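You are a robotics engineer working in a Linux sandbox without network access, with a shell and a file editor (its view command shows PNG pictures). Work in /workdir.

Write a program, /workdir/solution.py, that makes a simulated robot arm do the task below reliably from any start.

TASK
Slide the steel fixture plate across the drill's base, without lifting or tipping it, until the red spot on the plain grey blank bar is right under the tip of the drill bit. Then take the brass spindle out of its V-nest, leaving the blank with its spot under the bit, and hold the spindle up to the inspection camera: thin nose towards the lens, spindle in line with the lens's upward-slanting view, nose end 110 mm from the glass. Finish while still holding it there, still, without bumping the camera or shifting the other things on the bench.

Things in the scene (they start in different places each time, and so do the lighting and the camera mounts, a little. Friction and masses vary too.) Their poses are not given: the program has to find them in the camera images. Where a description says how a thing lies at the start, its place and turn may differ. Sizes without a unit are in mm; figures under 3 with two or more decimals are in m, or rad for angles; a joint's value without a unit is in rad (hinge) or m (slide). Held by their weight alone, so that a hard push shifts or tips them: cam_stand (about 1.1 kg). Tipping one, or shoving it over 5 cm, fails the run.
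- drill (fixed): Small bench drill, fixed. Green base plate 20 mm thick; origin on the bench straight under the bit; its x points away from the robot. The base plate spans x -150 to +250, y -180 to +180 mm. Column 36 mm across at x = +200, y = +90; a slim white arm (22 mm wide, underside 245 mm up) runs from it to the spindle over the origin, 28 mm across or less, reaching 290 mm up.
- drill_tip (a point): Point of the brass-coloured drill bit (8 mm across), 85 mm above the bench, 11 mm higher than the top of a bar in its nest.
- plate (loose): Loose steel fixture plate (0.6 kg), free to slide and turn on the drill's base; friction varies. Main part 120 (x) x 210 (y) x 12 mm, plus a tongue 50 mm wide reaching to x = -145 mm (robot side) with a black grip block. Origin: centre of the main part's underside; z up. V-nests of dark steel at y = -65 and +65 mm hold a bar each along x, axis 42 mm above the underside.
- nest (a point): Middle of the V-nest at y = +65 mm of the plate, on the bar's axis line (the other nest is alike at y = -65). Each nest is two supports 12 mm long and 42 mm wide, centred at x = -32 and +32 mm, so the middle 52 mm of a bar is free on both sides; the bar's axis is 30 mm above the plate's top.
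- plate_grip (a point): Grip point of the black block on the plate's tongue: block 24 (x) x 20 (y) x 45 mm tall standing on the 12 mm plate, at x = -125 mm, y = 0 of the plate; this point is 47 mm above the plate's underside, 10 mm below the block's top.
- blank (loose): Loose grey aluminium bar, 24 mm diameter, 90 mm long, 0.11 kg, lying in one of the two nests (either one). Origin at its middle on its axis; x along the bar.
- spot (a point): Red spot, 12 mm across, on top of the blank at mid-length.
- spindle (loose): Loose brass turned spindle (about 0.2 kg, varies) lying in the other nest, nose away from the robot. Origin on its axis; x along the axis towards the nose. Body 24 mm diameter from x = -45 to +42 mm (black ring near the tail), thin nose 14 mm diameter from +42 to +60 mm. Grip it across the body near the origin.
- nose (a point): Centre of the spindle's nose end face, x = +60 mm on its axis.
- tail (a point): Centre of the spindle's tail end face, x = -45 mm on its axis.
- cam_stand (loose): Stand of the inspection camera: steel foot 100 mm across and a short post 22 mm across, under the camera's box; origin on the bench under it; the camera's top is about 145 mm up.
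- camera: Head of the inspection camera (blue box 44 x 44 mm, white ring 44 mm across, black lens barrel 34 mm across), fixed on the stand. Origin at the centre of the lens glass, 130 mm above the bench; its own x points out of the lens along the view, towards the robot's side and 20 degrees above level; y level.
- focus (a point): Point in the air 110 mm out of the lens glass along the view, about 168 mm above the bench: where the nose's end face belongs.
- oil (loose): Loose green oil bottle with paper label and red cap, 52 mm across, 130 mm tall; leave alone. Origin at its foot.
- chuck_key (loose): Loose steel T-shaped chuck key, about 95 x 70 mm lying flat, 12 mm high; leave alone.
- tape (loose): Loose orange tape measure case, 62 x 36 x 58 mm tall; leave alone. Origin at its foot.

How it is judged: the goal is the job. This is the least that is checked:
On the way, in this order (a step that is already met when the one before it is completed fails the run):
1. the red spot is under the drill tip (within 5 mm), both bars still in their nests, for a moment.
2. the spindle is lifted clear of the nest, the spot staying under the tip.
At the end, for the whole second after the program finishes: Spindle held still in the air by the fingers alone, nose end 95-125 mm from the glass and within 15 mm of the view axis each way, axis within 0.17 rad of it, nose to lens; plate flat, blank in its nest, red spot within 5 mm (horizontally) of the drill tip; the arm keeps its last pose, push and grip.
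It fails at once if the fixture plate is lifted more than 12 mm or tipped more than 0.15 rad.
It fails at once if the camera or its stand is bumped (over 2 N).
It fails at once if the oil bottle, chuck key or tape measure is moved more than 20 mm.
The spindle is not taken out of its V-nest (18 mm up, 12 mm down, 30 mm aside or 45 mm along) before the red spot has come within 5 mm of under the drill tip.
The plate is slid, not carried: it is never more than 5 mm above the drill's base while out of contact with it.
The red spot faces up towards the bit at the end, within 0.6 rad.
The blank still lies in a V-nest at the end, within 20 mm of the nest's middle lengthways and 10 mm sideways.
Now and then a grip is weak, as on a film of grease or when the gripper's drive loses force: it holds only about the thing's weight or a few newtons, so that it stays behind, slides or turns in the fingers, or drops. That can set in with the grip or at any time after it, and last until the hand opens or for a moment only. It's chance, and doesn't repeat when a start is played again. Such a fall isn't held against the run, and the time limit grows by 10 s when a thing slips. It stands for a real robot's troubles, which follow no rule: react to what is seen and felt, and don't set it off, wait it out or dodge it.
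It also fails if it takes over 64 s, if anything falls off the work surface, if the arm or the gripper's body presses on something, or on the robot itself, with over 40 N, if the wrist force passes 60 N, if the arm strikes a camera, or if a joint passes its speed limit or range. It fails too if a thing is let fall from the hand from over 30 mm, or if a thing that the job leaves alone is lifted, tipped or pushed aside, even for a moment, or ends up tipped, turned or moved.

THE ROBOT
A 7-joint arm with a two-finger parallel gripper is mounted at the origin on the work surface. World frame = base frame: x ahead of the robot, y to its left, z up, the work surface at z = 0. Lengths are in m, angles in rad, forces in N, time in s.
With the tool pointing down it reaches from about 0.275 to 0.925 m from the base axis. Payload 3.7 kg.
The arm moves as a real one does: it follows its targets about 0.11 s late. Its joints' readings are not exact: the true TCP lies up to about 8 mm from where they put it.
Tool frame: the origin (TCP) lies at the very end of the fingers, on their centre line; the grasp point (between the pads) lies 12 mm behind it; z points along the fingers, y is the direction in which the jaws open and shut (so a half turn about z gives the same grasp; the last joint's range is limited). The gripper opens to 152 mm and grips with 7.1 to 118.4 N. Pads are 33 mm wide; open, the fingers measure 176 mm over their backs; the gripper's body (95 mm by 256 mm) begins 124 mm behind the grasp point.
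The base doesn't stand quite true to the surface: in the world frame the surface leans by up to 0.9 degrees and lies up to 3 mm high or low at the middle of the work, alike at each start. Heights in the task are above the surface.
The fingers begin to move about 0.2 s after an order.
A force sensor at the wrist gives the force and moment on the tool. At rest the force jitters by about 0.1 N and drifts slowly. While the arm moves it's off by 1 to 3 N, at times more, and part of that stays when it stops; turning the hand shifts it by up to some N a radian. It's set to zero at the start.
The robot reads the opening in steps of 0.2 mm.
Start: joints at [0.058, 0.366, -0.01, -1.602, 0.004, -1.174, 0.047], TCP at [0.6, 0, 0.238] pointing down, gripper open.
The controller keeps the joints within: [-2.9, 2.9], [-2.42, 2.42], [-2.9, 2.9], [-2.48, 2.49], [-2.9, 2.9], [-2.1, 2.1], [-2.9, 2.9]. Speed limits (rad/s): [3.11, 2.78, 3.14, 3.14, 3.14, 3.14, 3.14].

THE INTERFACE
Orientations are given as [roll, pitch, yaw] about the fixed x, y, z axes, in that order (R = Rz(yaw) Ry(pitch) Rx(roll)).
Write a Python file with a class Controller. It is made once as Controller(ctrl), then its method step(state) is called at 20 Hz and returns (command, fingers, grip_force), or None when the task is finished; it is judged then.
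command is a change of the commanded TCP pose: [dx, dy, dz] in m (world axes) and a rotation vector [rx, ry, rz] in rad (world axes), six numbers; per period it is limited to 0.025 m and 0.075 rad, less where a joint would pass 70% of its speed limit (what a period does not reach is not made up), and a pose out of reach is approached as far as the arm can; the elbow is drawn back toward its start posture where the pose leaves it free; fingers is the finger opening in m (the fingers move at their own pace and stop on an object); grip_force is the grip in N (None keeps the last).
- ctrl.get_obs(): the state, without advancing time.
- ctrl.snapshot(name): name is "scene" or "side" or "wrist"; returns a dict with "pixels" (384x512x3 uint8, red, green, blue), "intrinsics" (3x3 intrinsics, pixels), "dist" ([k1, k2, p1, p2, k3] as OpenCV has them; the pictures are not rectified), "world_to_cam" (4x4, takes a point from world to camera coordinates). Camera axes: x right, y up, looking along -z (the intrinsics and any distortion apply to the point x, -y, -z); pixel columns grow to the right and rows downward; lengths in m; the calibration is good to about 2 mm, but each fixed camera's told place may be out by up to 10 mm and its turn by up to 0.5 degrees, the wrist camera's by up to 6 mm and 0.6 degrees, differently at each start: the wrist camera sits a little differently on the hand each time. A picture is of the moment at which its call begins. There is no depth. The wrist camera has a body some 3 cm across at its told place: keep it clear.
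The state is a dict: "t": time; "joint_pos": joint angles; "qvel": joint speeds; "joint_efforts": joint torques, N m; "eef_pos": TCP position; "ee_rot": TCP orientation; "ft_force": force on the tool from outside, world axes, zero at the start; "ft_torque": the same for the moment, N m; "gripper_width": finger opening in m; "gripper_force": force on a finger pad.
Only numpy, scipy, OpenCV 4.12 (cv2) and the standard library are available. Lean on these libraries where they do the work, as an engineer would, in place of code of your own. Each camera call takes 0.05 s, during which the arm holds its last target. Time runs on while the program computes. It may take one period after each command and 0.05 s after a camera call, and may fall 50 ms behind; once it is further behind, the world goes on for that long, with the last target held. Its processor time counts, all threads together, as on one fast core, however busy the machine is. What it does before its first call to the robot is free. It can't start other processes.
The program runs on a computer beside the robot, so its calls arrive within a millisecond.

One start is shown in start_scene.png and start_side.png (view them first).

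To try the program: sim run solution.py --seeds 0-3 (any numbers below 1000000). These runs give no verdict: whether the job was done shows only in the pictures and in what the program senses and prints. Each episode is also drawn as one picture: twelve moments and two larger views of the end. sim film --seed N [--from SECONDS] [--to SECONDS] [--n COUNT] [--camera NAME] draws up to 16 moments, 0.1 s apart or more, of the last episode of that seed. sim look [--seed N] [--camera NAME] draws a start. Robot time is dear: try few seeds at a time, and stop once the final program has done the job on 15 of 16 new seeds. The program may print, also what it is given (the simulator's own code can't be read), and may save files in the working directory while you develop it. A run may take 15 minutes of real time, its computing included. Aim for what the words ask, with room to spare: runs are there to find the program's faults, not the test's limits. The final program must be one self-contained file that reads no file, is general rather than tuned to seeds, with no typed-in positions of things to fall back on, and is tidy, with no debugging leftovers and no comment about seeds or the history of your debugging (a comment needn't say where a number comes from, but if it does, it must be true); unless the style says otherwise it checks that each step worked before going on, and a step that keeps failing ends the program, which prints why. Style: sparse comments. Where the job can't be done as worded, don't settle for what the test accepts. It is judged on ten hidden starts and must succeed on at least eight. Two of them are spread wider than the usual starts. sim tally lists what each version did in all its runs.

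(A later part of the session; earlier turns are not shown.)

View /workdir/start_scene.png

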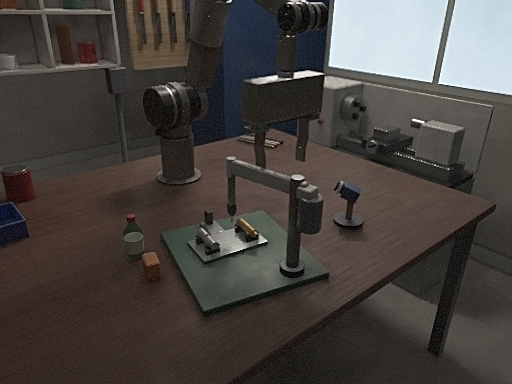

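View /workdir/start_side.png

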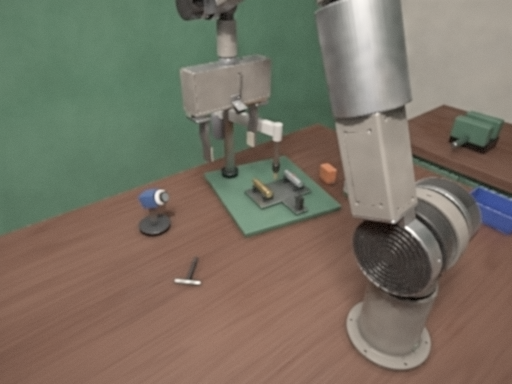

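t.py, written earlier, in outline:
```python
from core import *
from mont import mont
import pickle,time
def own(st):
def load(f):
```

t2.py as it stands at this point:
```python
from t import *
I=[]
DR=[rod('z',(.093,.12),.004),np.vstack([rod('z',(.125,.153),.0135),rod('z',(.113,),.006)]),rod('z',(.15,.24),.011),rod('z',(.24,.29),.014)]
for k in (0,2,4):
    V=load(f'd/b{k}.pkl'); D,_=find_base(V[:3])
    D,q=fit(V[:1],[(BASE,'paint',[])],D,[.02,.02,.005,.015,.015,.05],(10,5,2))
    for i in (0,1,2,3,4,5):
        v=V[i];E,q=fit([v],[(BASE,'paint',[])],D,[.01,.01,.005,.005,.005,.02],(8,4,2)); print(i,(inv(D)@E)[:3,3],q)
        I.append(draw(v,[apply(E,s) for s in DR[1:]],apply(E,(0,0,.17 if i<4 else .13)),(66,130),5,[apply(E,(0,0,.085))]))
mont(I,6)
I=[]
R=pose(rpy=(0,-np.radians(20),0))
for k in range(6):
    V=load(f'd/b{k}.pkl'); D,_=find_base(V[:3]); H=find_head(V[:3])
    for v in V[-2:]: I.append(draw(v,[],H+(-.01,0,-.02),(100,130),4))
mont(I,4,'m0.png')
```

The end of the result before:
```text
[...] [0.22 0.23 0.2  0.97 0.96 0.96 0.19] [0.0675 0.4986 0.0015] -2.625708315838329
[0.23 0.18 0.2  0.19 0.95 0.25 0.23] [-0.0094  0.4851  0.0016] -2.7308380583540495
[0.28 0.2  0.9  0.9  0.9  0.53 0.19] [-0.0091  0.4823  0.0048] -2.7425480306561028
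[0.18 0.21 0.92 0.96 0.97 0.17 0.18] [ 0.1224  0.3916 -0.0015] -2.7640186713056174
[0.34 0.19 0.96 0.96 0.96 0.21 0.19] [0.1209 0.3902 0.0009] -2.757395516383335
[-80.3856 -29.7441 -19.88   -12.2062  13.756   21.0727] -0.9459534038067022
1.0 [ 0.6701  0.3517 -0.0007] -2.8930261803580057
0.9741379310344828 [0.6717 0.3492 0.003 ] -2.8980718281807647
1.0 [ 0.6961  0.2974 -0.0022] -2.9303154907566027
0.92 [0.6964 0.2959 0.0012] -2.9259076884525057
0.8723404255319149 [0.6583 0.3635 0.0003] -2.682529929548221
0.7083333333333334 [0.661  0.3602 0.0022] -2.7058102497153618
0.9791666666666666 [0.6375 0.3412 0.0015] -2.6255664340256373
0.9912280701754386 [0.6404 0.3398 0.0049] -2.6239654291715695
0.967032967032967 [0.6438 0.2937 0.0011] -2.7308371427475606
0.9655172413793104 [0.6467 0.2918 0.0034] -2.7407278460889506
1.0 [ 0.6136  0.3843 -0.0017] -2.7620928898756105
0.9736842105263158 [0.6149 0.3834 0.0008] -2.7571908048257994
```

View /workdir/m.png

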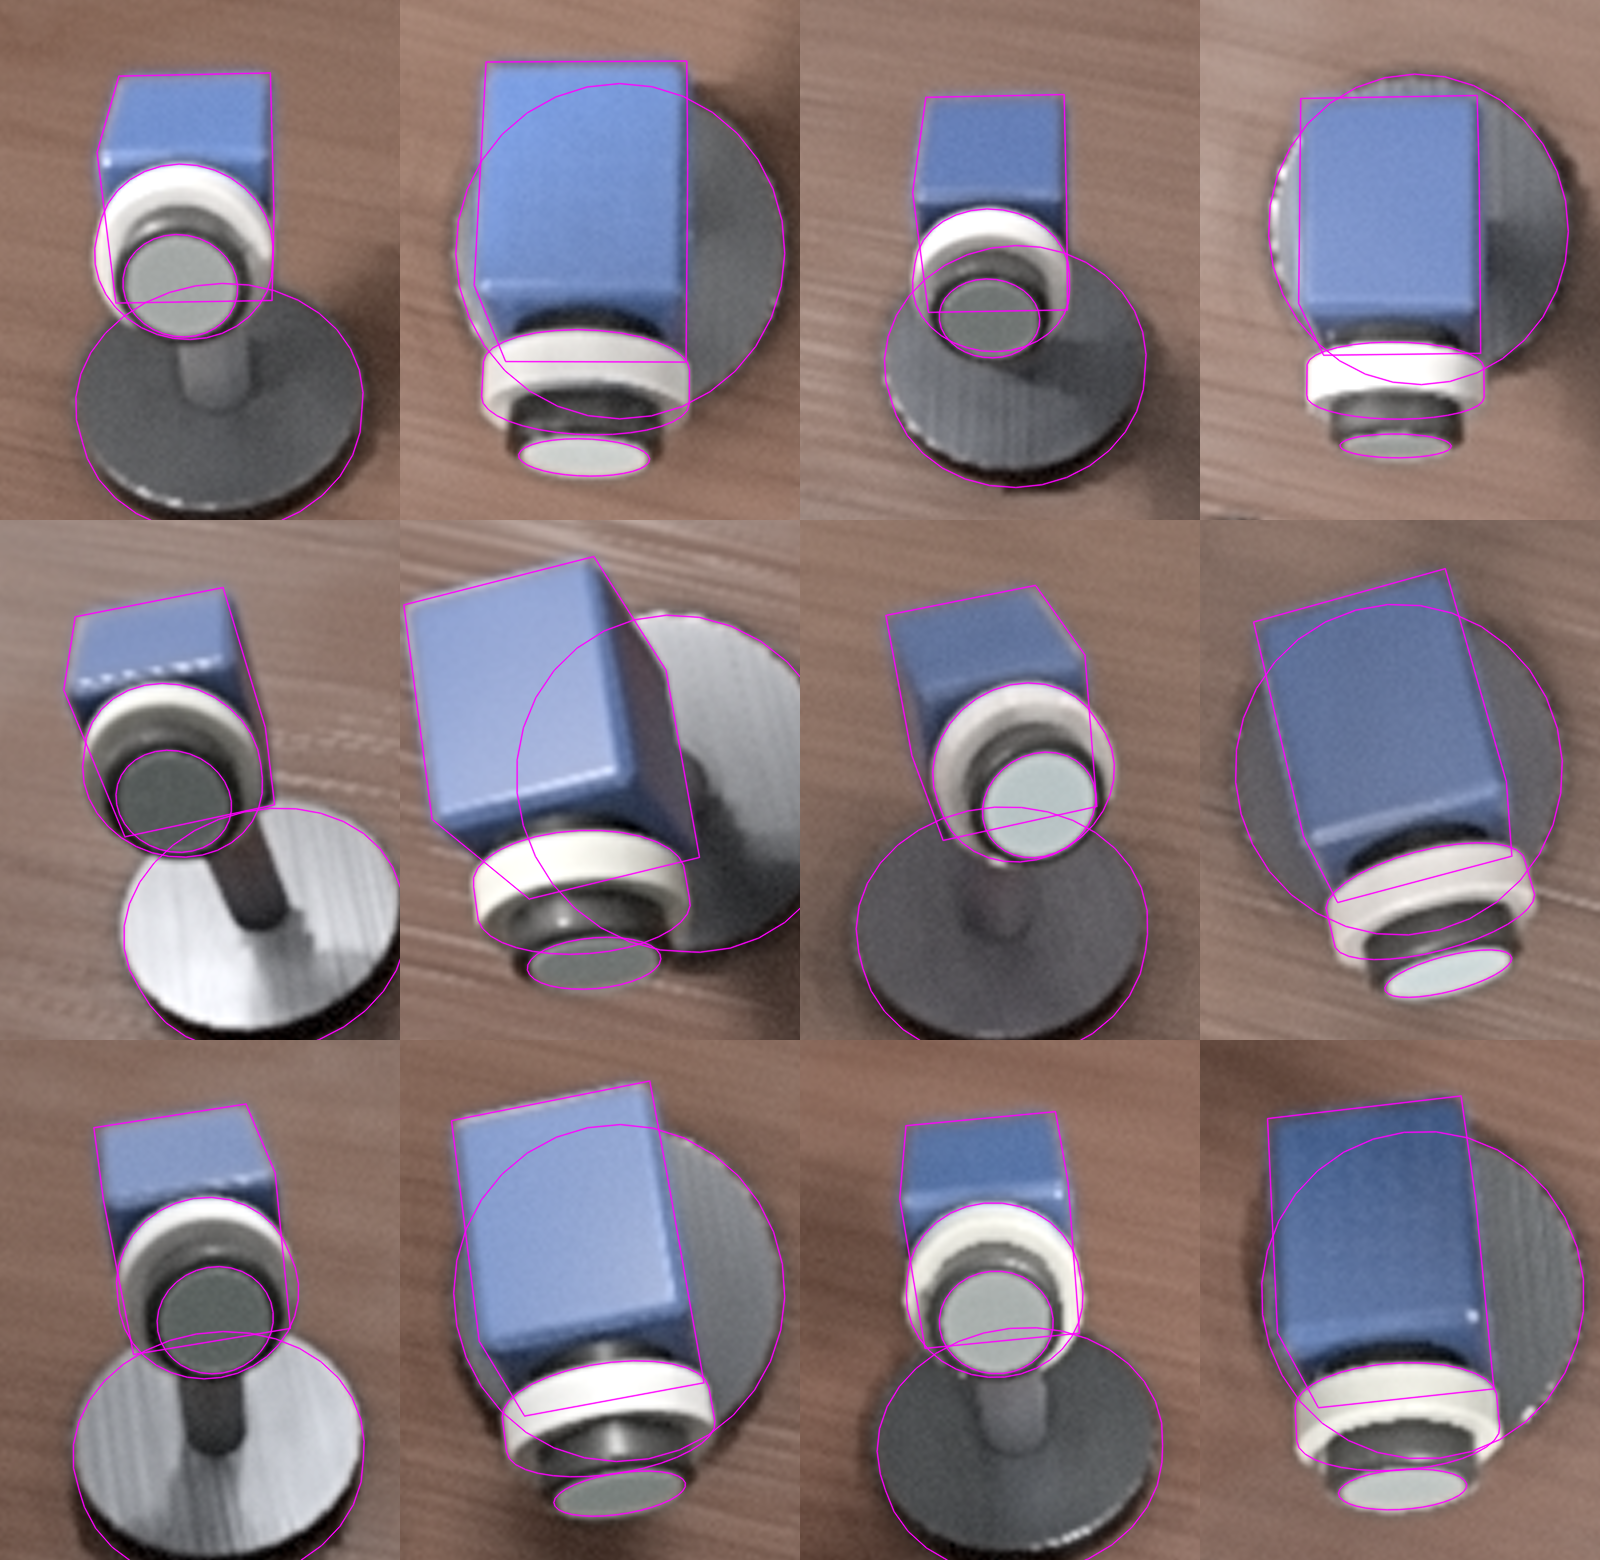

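```bash
cd /workdir; cat > solution.py <<'E'
"""Slide the fixture under the drill, then show the spindle to the inspection camera.

Poses are 4x4 matrices. Things are located by fitting the outlines of their known
shapes to wrist-camera pictures, always anew from close by before the hand acts.
"""
from collections import namedtuple
from itertools import product

import cv2
import numpy as np
from numpy.linalg import inv, norm
from scipy.optimize import least_squares
from scipy.spatial.transform import Rotation

cv2.setNumThreads(1)


# ---------------------------------------------------------------- geometry

def pose(xyz=(0, 0, 0), rpy=(0, 0, 0)):
    T = np.eye(4)
    T[:3, :3] = Rotation.from_euler("xyz", rpy).as_matrix()
    T[:3, 3] = xyz
    return T


def twist(v):
    T = np.eye(4)
    T[:3, :3] = cv2.Rodrigues(np.array(v[3:], float))[0]
    T[:3, 3] = v[:3]
    return T


def difference(A, B):
    """Shift and rotation vector, in world axes, that take pose A to pose B."""
    return np.r_[B[:3, 3] - A[:3, 3], Rotation.from_matrix(B[:3, :3] @ A[:3, :3].T).as_rotvec()]


def displaced(T, v):
    M = twist(v)
    M[:3, :3] = M[:3, :3] @ T[:3, :3]
    M[:3, 3] += T[:3, 3]
    return M


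def raised(T, height):
    return pose((0, 0, height)) @ T


def apply(T, points):
    return np.asarray(points) @ T[:3, :3].T + T[:3, 3]


def heading(T):
    return np.arctan2(T[1, 0], T[0, 0])


def hand(xyz, yaw=0.0, pitch=0.0, roll=0.0):
    """Tool pointing down; positive pitch leans it back, positive roll to the right."""
    return pose(xyz, (roll, 0, yaw)) @ pose(rpy=(np.pi, -pitch, 0))


def box(x, y, z):
    return np.array(list(product(x, y, z)), float)


def rod(axis, span, radius, at=(0, 0)):
    a = np.linspace(0, 2 * np.pi, 32, endpoint=False)
    ring = np.c_[at[0] + radius * np.cos(a), at[1] + radius * np.sin(a)]
    return np.vstack([np.insert(ring, "xyz".index(axis), s, axis=1) for s in span])


def beads(a, b, radius):
    n = 2 + int(norm(np.subtract(b, a)) / .008)
    return np.c_[np.linspace(a, b, n), np.full(n, radius)]


# ---------------------------------------------------------------- shapes

# A convex solid, the colour channel in which it outshines its background, and what hides it.
Part = namedtuple("Part", "solid channel hidden")

BASE_TOP, BAR_RADIUS, NEST_Y, NEST_Z = .02, .012, .065, .042
BASE = box((-.15, .25), (-.18, .18), (0, BASE_TOP))
BIT = np.vstack([rod("z", (.092, .115), .004), (0, 0, .085)])
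CHUCK = np.vstack([rod("z", (.125, .153), .0133), rod("z", (.113,), .006)])
QUILL = rod("z", (.152, .24), .011)
COLUMN = rod("z", (BASE_TOP, .3), .03, (.2, .09))
ARM = np.vstack([rod("z", (.24, .29), .014, at) for at in ((0, 0), (.2, .09))])
DRILL_SOLIDS = [BIT, CHUCK, QUILL, COLUMN, ARM]
DRILL = [Part(BASE, "paint", DRILL_SOLIDS), Part(CHUCK, "dark", [QUILL, ARM])]

SLAB = box((-.06, .06), (-.105, .105), (.012,))
TONGUE = box((-.145, -.06), (-.025, .025), (.012,))
BLOCK = box((-.137, -.113), (-.01, .01), (.012, .057))
BLOCK_GRIP = (-.125, 0, .047)
BARS = [rod("x", (-.05, .064), .013, (y, NEST_Z)) for y in (-NEST_Y, NEST_Y)]
PLATE = [Part(SLAB, "steel", BARS + [TONGUE, BLOCK]), Part(TONGUE, "steel", [SLAB, BLOCK])]
SPOT = [Part(rod("z", (0,), .006), "red", [])]

BODY = rod("x", (-.045, .042), BAR_RADIUS)
NOSE = rod("x", (.042, .06), .007)
SPINDLE = [Part(BODY, "brass", [NOSE]), Part(NOSE, "brass", [BODY])]
BALANCE = .002

LENS = pose((.055, 0, .13), (0, -np.radians(20), 0))
CASE = apply(LENS, box((-.08, -.03), (-.0212, .0212), (-.0212, .0212)))
RING = apply(LENS, rod("x", (-.02, -.012), .022))
BARREL = apply(LENS, rod("x", (-.012, 0), .017))
GLASS = apply(LENS, rod("x", (0,), .014))
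HEAD = [Part(CASE, "case", [RING, BARREL]), Part(RING, "light", [BARREL]), Part(GLASS, "light", [])]
SHOWN = LENS @ pose((.11 + .06, 0, 0), (0, 0, np.pi))

# Centre and half size, in the tool frame, of fingers, finger roots, body, wrist camera and wrist.
HAND_BOXES = np.array([
    (0, 0, -.025, .017, .034, .025),
    (0, 0, -.093, .022, .062, .043),
    (0, 0, -.19, .0475, .128, .054),
    (.08, .022, -.243, .02, .02, .02),
    (0, 0, -.37, .055, .055, .13)])
HELD_BOX = (.006, 0, -.012, .056, .012, .012)

OPEN, AJAR = .15, .046
PLATE_FORCE, SPINDLE_FORCE = 50, 70
SLIDE_PITCH = .35
TRIES = 4


# ---------------------------------------------------------------- vision

class View:
    def __init__(self, shot, tool=None, width=0.0, mount_shift=0.0):
        self.K = np.array(shot["intrinsics"])
        self.rgb = cv2.undistort(shot["pixels"], self.K, np.array(shot["dist"])).astype(np.float32)
        self.T = np.diag([1., -1, -1, 1]) @ shot["world_to_cam"]
        self.tool, self.own = tool, []
        if tool is not None:
            self.T = self.T @ pose(-mount_shift * tool[:3, 1])
            self.own = [apply(tool, s) for s in self.hand_solids(width / 2)]
        r, g, b = cv2.split(self.rgb)
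        light = (r + g + b) / 3
        level = light + 10
        red, brass = r - 2 * g + b, .35 * r + .65 * g - b
        self.ch = dict(paint=g - r, steel=2 * r - g, case=b - (r + g) / 2, red=red, brass=brass,
                       light=light, dark=-light, greenness=(g - r) / level, blueness=(b - r) / level,
                       redness=red / level, yellowness=np.minimum(g - b, 3 * (r - g) + 30) / level)

    @staticmethod
    def hand_solids(half):
        solids = [box((-.05, .021), (-.2, .2), (-.136,))]
        for s in (-1, 1):
            pad = (s * half, s * (half + .013))
            solids.append(box((-.018, .018), pad, (.001, -.04)))
            solids.append(np.vstack([box((-.018, .018), pad, (-.03,)),
                                     box((-.02, .02), (s * half, s * (half + .04)), (-.08, -.136))]))
        return solids

    def project(self, points):
        p = apply(self.T, points) @ self.K.T
        return p[..., :2] / np.maximum(p[..., 2:], 1e-3)

    def on_plane(self, uv, frame, height):
        """Point of `frame`, at the given height, that is seen at a pixel; and its depth."""
        C = inv(self.T @ frame)
        ray = C[:3, :3] @ inv(self.K) @ [*uv, 1]
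        depth = (height - C[2, 3]) / ray[2]
        return C[:3, 3] + depth * ray, depth

    def sample(self, image, uv):
        return cv2.remap(image, uv.astype(np.float32), None, cv2.INTER_LINEAR)

    def visible(self, solids=(), grow=2):
        mask = np.ones(self.rgb.shape[:2], np.uint8)
        for solid in [*solids, *self.own]:
            solid = solid[apply(self.T, solid)[:, 2] > .01]
            if len(solid):
                cv2.fillConvexPoly(mask, cv2.convexHull(np.round(self.project(solid)).astype(np.int32)), 0)
        return cv2.erode(mask, np.ones((2 * grow + 1,) * 2, np.uint8))

    def match(self, T, part, reach, others):
        """Picture edges near a part's outline, as rows of model point, normal and offset."""
        corners = self.project(apply(T, part.solid))
        i = cv2.convexHull(corners.astype(np.float32), returnPoints=False)[:, 0]
        j = np.roll(i, -1)
        d = corners[j] - corners[i]
        length = norm(d, axis=1) + 1e-9
        end = np.cumsum(length)
        s = np.arange(0, end[-1], np.clip(end[-1] / 200, 1.5, 8))
        k = np.searchsorted(end, s)
        u = ((end[k] - s) / length[k])[:, None]
        points = part.solid[i[k]] * u + part.solid[j[k]] * (1 - u)
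        normal = d[k][:, ::-1] * (1, -1) / length[k, None]
        uv = self.project(apply(T, points))

        mask = self.visible([apply(T, h) for h in part.hidden] + others)
        keep = np.all((uv > 4) & (uv < np.array(mask.shape[::-1]) - 5), axis=1)
        keep[keep] = mask[tuple(np.round(uv[keep]).astype(int).T[::-1])] > 0
        points, normal, uv = points[keep], normal[keep], uv[keep]
        if not len(uv):
            return np.zeros((0, 6)), 0

        offsets = np.arange(-reach - 1.5, reach + 1.6, .5)
        line = uv[:, None] + offsets[:, None] * normal[:, None]
        along = normal[:, None, ::-1] * (1, -1)
        profile = sum(self.sample(self.ch[part.channel], line + m * along) for m in (-1, 0, 1)) / 3
        fall, offsets = profile[:, :-4] - profile[:, 4:], offsets[2:-2]
        k = 1 + np.argmax((fall * (1 - .4 * (offsets / reach) ** 2))[:, 1:-1], axis=1)
        a, b, c = (fall[np.arange(len(k)), k + m] for m in (-1, 0, 1))
        shift = offsets[k] + .5 * np.clip(.5 * (a - c) / np.minimum(a - 2 * b + c, -1e-6), -1, 1)
        return np.c_[points, normal, np.sum(uv * normal, axis=1) + shift][b > 6], len(uv)

    def fit(self, bodies, reaches=(6, 3, 2), others=()):
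        """Refine (parts, pose, spread) bodies; all after the first are posed relative to it.

        Returns, for each, the pose and the share of its visible outline that was found.
        """
        spread = np.array([b[2] for b in bodies], float)
        free = spread > 0

        def poses(x):
            v = np.zeros(spread.shape)
            v[free] = x * spread[free]
            return [b[1] @ twist(w) for b, w in zip(bodies, v)]

        def placed(x):
            first, *rest = poses(x)
            return [first] + [first @ T for T in rest]

        def errors(x):
            return [np.sum(self.project(apply(T, r[:, :3])) * r[:, 3:5], axis=1) - r[:, 5]
                    for T, r in zip(placed(x), rows)]

        def residual(x):
            e = np.concatenate(errors(x)) / soft
            return np.r_[np.sign(e) * soft * np.sqrt(np.log1p(e ** 2)), x]

        x = np.zeros(free.sum())
        for reach in reaches:
            found = [[self.match(T, p, reach, list(others)) for p in b[0]] for b, T in zip(bodies, placed(x))]
            rows = [np.vstack([r for r, _ in f]) for f in found]
            soft = .25 * reach
            x = least_squares(residual, x, method="lm", ftol=1e-3, max_nfev=6 * (len(x) + 1)).x
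        shares = [np.sum(np.abs(e) < 1) / max(sum(n for _, n in f), 12) for e, f in zip(errors(x), found)]
        return list(zip(poses(x), shares))

    def blobs(self, channel, threshold, frame, height, sizes):
        """Colour patches of a plausible size, as (point of `frame` at that height, depth, pixels)."""
        mask = (self.ch[channel] > threshold).astype(np.uint8)
        mask = cv2.morphologyEx(mask, cv2.MORPH_CLOSE, np.ones((3, 3), np.uint8))
        _, labels, stats, centres = cv2.connectedComponentsWithStats(mask)
        for n in 1 + np.flatnonzero(stats[1:, cv2.CC_STAT_AREA] > 8):
            point, depth = self.on_plane(centres[n], frame, height)
            size = np.sqrt(stats[n, cv2.CC_STAT_AREA]) * depth / self.K[0, 0]
            if sizes[0] < size < sizes[1] and .2 < norm(apply(frame, point)[:2]) < 1.1:
                yield point, depth, np.argwhere(labels == n)[:, ::-1]


def find_coloured(views, *look):
    """The patch on which most cameras agree, as the nearest of them places it."""
    found = [b for v in views for b in v.blobs(*look)]
    best = max(found, default=None, key=lambda b: sum(norm(b[0] - c[0]) < .05 for c in found) - .1 * b[1])
    return None if best is None else best[0]


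def flat_grid(xs, ys, z):
    return np.stack(np.meshgrid(xs, ys, [z]), -1)[:, :, 0]


def search_flat(evidence, xs, ys, boxes, border):
    """Place and turn at which a union of rectangles best covers a top view's positive evidence."""
    step = xs[1] - xs[0]
    n = int((max(norm(b[:, :2], axis=1).max() for b in boxes) + border) / step)
    cells = flat_grid(*[np.arange(-n, n + 1) * step] * 2, 0)
    best = (-np.inf,)
    for yaw in np.arange(-.9, .91, .05):
        p = apply(pose(rpy=(0, 0, -yaw)), cells)[..., :2]
        out = np.min([np.maximum(b.min(0)[:2] - p, p - b.max(0)[:2]).max(-1) for b in boxes], axis=0)
        shape = np.where(np.abs(out) < border, -np.sign(out), 0).astype(np.float32)
        _, score, _, (i, j) = cv2.minMaxLoc(cv2.matchTemplate(evidence, shape, cv2.TM_CCORR))
        best = max(best, (score, xs[i + n], ys[j + n], yaw))
    return pose((best[1], best[2], 0), (0, 0, best[3]))


def find_drill(views):
    xs, ys = np.arange(0, 1.25, .008), np.arange(-.8, .8, .008)
    grid = flat_grid(xs, ys, BASE_TOP)
    evidence = sum(v.sample(np.clip(v.ch["greenness"] * 8, -1, 1), v.project(grid)) for v in views)
    rough = search_flat(evidence, xs, ys, [BASE], .045)
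    return views[0].fit([(DRILL[:1], rough, (.02, .02, .005, .015, .015, .05))], (12, 6, 3, 2))[0]


def find_plate(view, drill):
    xs, ys = np.arange(-.33, .3, .004), np.arange(-.32, .32, .004)
    grey = np.clip(1.5 - np.abs(view.ch["greenness"] + .02) * 14, -1, 1)
    grey *= view.visible([apply(drill, s) for s in DRILL_SOLIDS])
    evidence = view.sample(grey, view.project(apply(drill, flat_grid(xs, ys, BASE_TOP + .012))))
    return raised(search_flat(evidence, xs, ys, [SLAB, TONGUE], .025), BASE_TOP)


def find_spot(view, drill, plate):
    """The red spot in the plate's frame, or None."""
    frame, height = drill @ plate, NEST_Z + BAR_RADIUS
    line = np.vstack([box(np.arange(-.024, .025, .001), y + np.arange(-.005, .006, .001), [height])
                      for y in (-NEST_Y, NEST_Y)])
    solids = [apply(drill, s) for s in DRILL_SOLIDS]
    red = cv2.GaussianBlur(view.ch["red"] * view.visible(solids, 0), None, 2.5)
    score = view.sample(red, view.project(apply(frame, line))[None])[0]
    if score.max() < 12:
        return None
    start = frame @ pose(line[score.argmax()])
    (spot, share), = view.fit([(SPOT, start, (.005, .005, 0, 0, 0, 0))], (3, 2), solids)
    return apply(inv(frame), spot[:3, 3]) if share > .4 else None


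def find_stand(view, surface, near, headings):
    starts = [surface @ pose((*near[:2], 0), (0, 0, a)) for a in headings]
    fits = [view.fit([(HEAD, T, (.02, .02, .005, 0, 0, .3))], (10, 6, 4, 2))[0] for T in starts]
    return max(fits, key=lambda f: f[1])
E
cat > t5.py <<'E'
from solution import *
from t import draw,mont
import pickle,time
np.set_printoptions(precision=4,suppress=True)
def load(f):
    return [View(sh,pose(st['eef_pos'],st['ee_rot']) if n=='wrist' else None,st['gripper_width']) for n,st,sh in pickle.load(open(f,'rb'))]
I=[]
for k in range(6):
    V=load(f'd/b{k}.pkl'); t=time.time(); D,q=find_drill(V[:3]); print(k,q,time.time()-t,'head',find_coloured(V[:3],'blueness',.18,D,.11,(.03,.08)),'cap',find_coloured(V[:3],'redness',.7,D,.122,(.015,.04)))
    P=find_plate(V[3],D)
    for v in V[3:6]:
        t=time.time()
        (D,q),(P,q2)=v.fit([(DRILL,D,(.005,.005,.005,.005,.005,.01)),(PLATE,P,(.01,.01,0,0,0,.05))],(8,4,2),[apply(D,QUILL),apply(D,ARM)][1:])
        s=find_spot(v,D,P); side=-np.sign(s[1])
        (S,q3),=v.fit([(SPINDLE,D@P@pose((0,side*NEST_Y,NEST_Z)),(.01,.002,.002,0,.01,.01))],(8,4,2))
        print('  ',np.round([q,q2,q3],2),D[:3,3],P[:2,3],round(heading(P),3),s,(inv(D@P)@S)[:3,3],round(time.time()-t,3))
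        if v is V[4]: I.append(draw(v,[apply(D@P,x) for x in (SLAB,TONGUE,BLOCK,SPOT[0].solid+s)]+[apply(S,BODY),apply(S,NOSE),apply(D,CHUCK),apply(D,BIT)],apply(D@P,(-.03,0,.03)),(220,220),3))
mont(I,3)
E
python3 t5.py; python3 -c "
import pickle
for k in (0,1):
  for n,st,sh in pickle.load(open(f'/workdir/d/b{k}.pkl','rb')): print(st['eef_pos'].round(2),st['joint_pos'].round(2))"
```

View /workdir/m.png

```text
0 1.0 0.06625652313232422 head [0.1247 0.3766 0.11  ] cap [-0.7007 -0.4153  0.122 ]
   [0.97 0.96 0.89] [ 0.6087 -0.0377  0.0006] [0.0112 0.0232] 0.07 [ 0.0001 -0.065   0.054 ] [-0.0012  0.0656  0.0399] 0.026
   [0.96 0.95 0.95] [ 0.6102 -0.0374  0.0001] [0.0106 0.0233] 0.07 [ 0.001  -0.0653  0.054 ] [-0.0003  0.0662  0.0391] 0.026
   [0.98 0.97 0.94] [ 0.6119 -0.0368 -0.0005] [0.0099 0.0236] 0.07 [ 0.0015 -0.0659  0.054 ] [-0.0001  0.0655  0.0393] 0.024
1 1.0 0.060222625732421875 head [-0.0468  0.4632  0.11  ] cap None
   [0.99 0.96 0.9 ] [ 0.5768 -0.1463 -0.0003] [0.0001 0.0151] -0.094 [0.0023 0.0656 0.054 ] [ 0.0011 -0.0653  0.04  ] 0.024
   [0.92 0.97 0.91] [ 0.5779 -0.145  -0.0017] [-0.0003  0.0152] -0.092 [0.0032 0.0662 0.054 ] [ 0.0013 -0.0655  0.0395] 0.024
   [1.   0.97 0.87] [ 0.5785 -0.1437 -0.0033] [-0.0012  0.0153] -0.093 [0.0033 0.066  0.054 ] [ 0.0022 -0.066   0.0395] 0.025
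2 1.0 0.061437129974365234 head [0.0618 0.5387 0.11  ] cap None
   [0.93 0.96 0.59] [ 0.6192 -0.1667  0.0043] [-0.0212 -0.0039] -0.101 [-0.0001  0.0651  0.054 ] [ 0.0044 -0.0649  0.0403] 0.027
   [0.92 0.99 0.63] [ 0.6203 -0.1666  0.0041] [-0.0215 -0.0037] -0.101 [0.001  0.0657 0.054 ] [ 0.003  -0.0652  0.0394] 0.029
   [0.82 0.98 0.83] [ 0.6224 -0.1665  0.0041] [-0.0231 -0.0036] -0.1 [0.0009 0.0656 0.054 ] [ 0.0036 -0.0661  0.0395] 0.028
3 1.0 0.06090521812438965 head [0.0748 0.5083 0.11  ] cap None
   [0.99 0.98 0.77] [ 0.5737 -0.1595  0.0049] [0.0185 0.0075] -0.05 [0.0033 0.0653 0.054 ] [ 0.0034 -0.0656  0.0398] 0.023
   [0.99 0.92 0.88] [ 0.5746 -0.1591  0.0049] [0.0186 0.0074] -0.052 [0.0035 0.0662 0.054 ] [ 0.0039 -0.0653  0.0389] 0.025
   [0.95 0.89 0.87] [ 0.5751 -0.1588  0.0046] [0.0183 0.0074] -0.051 [0.0038 0.0656 0.054 ] [ 0.0048 -0.0662  0.0391] 0.024
4 0.9927536231884058 0.06290125846862793 head [-0.0031  0.488   0.11  ] cap None
   [0.95 0.97 0.69] [ 0.5811 -0.1855  0.0021] [-0.0123  0.0209] 0.095 [-0.0012  0.0655  0.054 ] [ 0.005  -0.0651  0.0404] 0.026
   [0.93 0.96 0.65] [ 0.5834 -0.1844  0.0015] [-0.0128  0.0209] 0.095 [-0.0006  0.0661  0.054 ] [ 0.0038 -0.0655  0.0395] 0.026
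   [0.85 0.95 0.83] [ 0.5853 -0.1847  0.0017] [-0.0136  0.0211] 0.094 [-0.0006  0.0656  0.054 ] [ 0.0038 -0.0661  0.0398] 0.027
5 1.0 0.0610048770904541 head [0.1282 0.3785 0.11  ] cap None
   [0.99 0.96 0.63] [ 0.5916 -0.0247  0.    ] [ 0.0138 -0.0059] -0.039 [-0.0014  0.0659  0.054 ] [-0.     -0.0648  0.04  ] 0.026
   [0.97 0.94 0.83] [ 0.5922 -0.0234  0.    ] [ 0.0136 -0.0058] -0.038 [-0.0003  0.0655  0.054 ] [ 0.0004 -0.0656  0.039 ] 0.025
   [0.98 0.92 0.81] [ 0.5927 -0.0228 -0.    ] [ 0.013 -0.006] -0.041 [0.0001 0.0655 0.054 ] [ 0.001  -0.0661  0.0394] 0.027
[0.45 0.   0.33] [ 0.19 -0.23 -0.06 -2.11 -0.08 -0.86  0.16]
[0.45 0.   0.33] [ 0.19 -0.23 -0.06 -2.11 -0.08 -0.86  0.16]
[0.45 0.   0.33] [ 0.19 -0.23 -0.06 -2.11 -0.08 -0.86  0.16]
[ 0.43 -0.05  0.24] [ 0.2  -0.15 -0.28 -2.25  0.06 -0.64 -0.24]
[ 0.44 -0.05  0.12] [ 0.09  0.09 -0.27 -2.4   0.61 -0.26 -0.85]
[0.43 0.01 0.11] [ 0.33  0.15 -0.55 -2.48  1.68 -0.25 -1.92]
[0.52 0.32 0.12] [ 1.1   0.42 -0.4  -2.24  0.94  0.22 -0.44]
[0.58 0.33 0.14] [ 0.96  0.68 -0.63 -1.53  0.47 -0.95 -0.04]
[0.45 0.   0.33] [ 0.19 -0.23 -0.06 -2.11 -0.08 -0.86  0.16]
[0.45 0.   0.33] [ 0.19 -0.23 -0.06 -2.11 -0.08 -0.86  0.16]
[0.45 0.   0.33] [ 0.19 -0.23 -0.06 -2.11 -0.08 -0.86  0.16]
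[ 0.42 -0.08  0.24] [ 0.07 -0.18 -0.03 -2.33 -0.26 -0.64  0.57]
[ 0.43 -0.08  0.12] [ 0.67  0.2  -0.67 -2.48 -0.45 -0.11  0.84]
[ 0.46 -0.03  0.11] [ 1.12  0.46 -0.9  -2.47  0.24  0.11  0.48]
[0.54 0.27 0.17] [ 1.3   0.41 -0.73 -2.16  0.02 -0.13  0.46]
[0.6  0.28 0.19] [ 0.61  0.55 -0.19 -1.46  0.11 -1.14  0.19]
```

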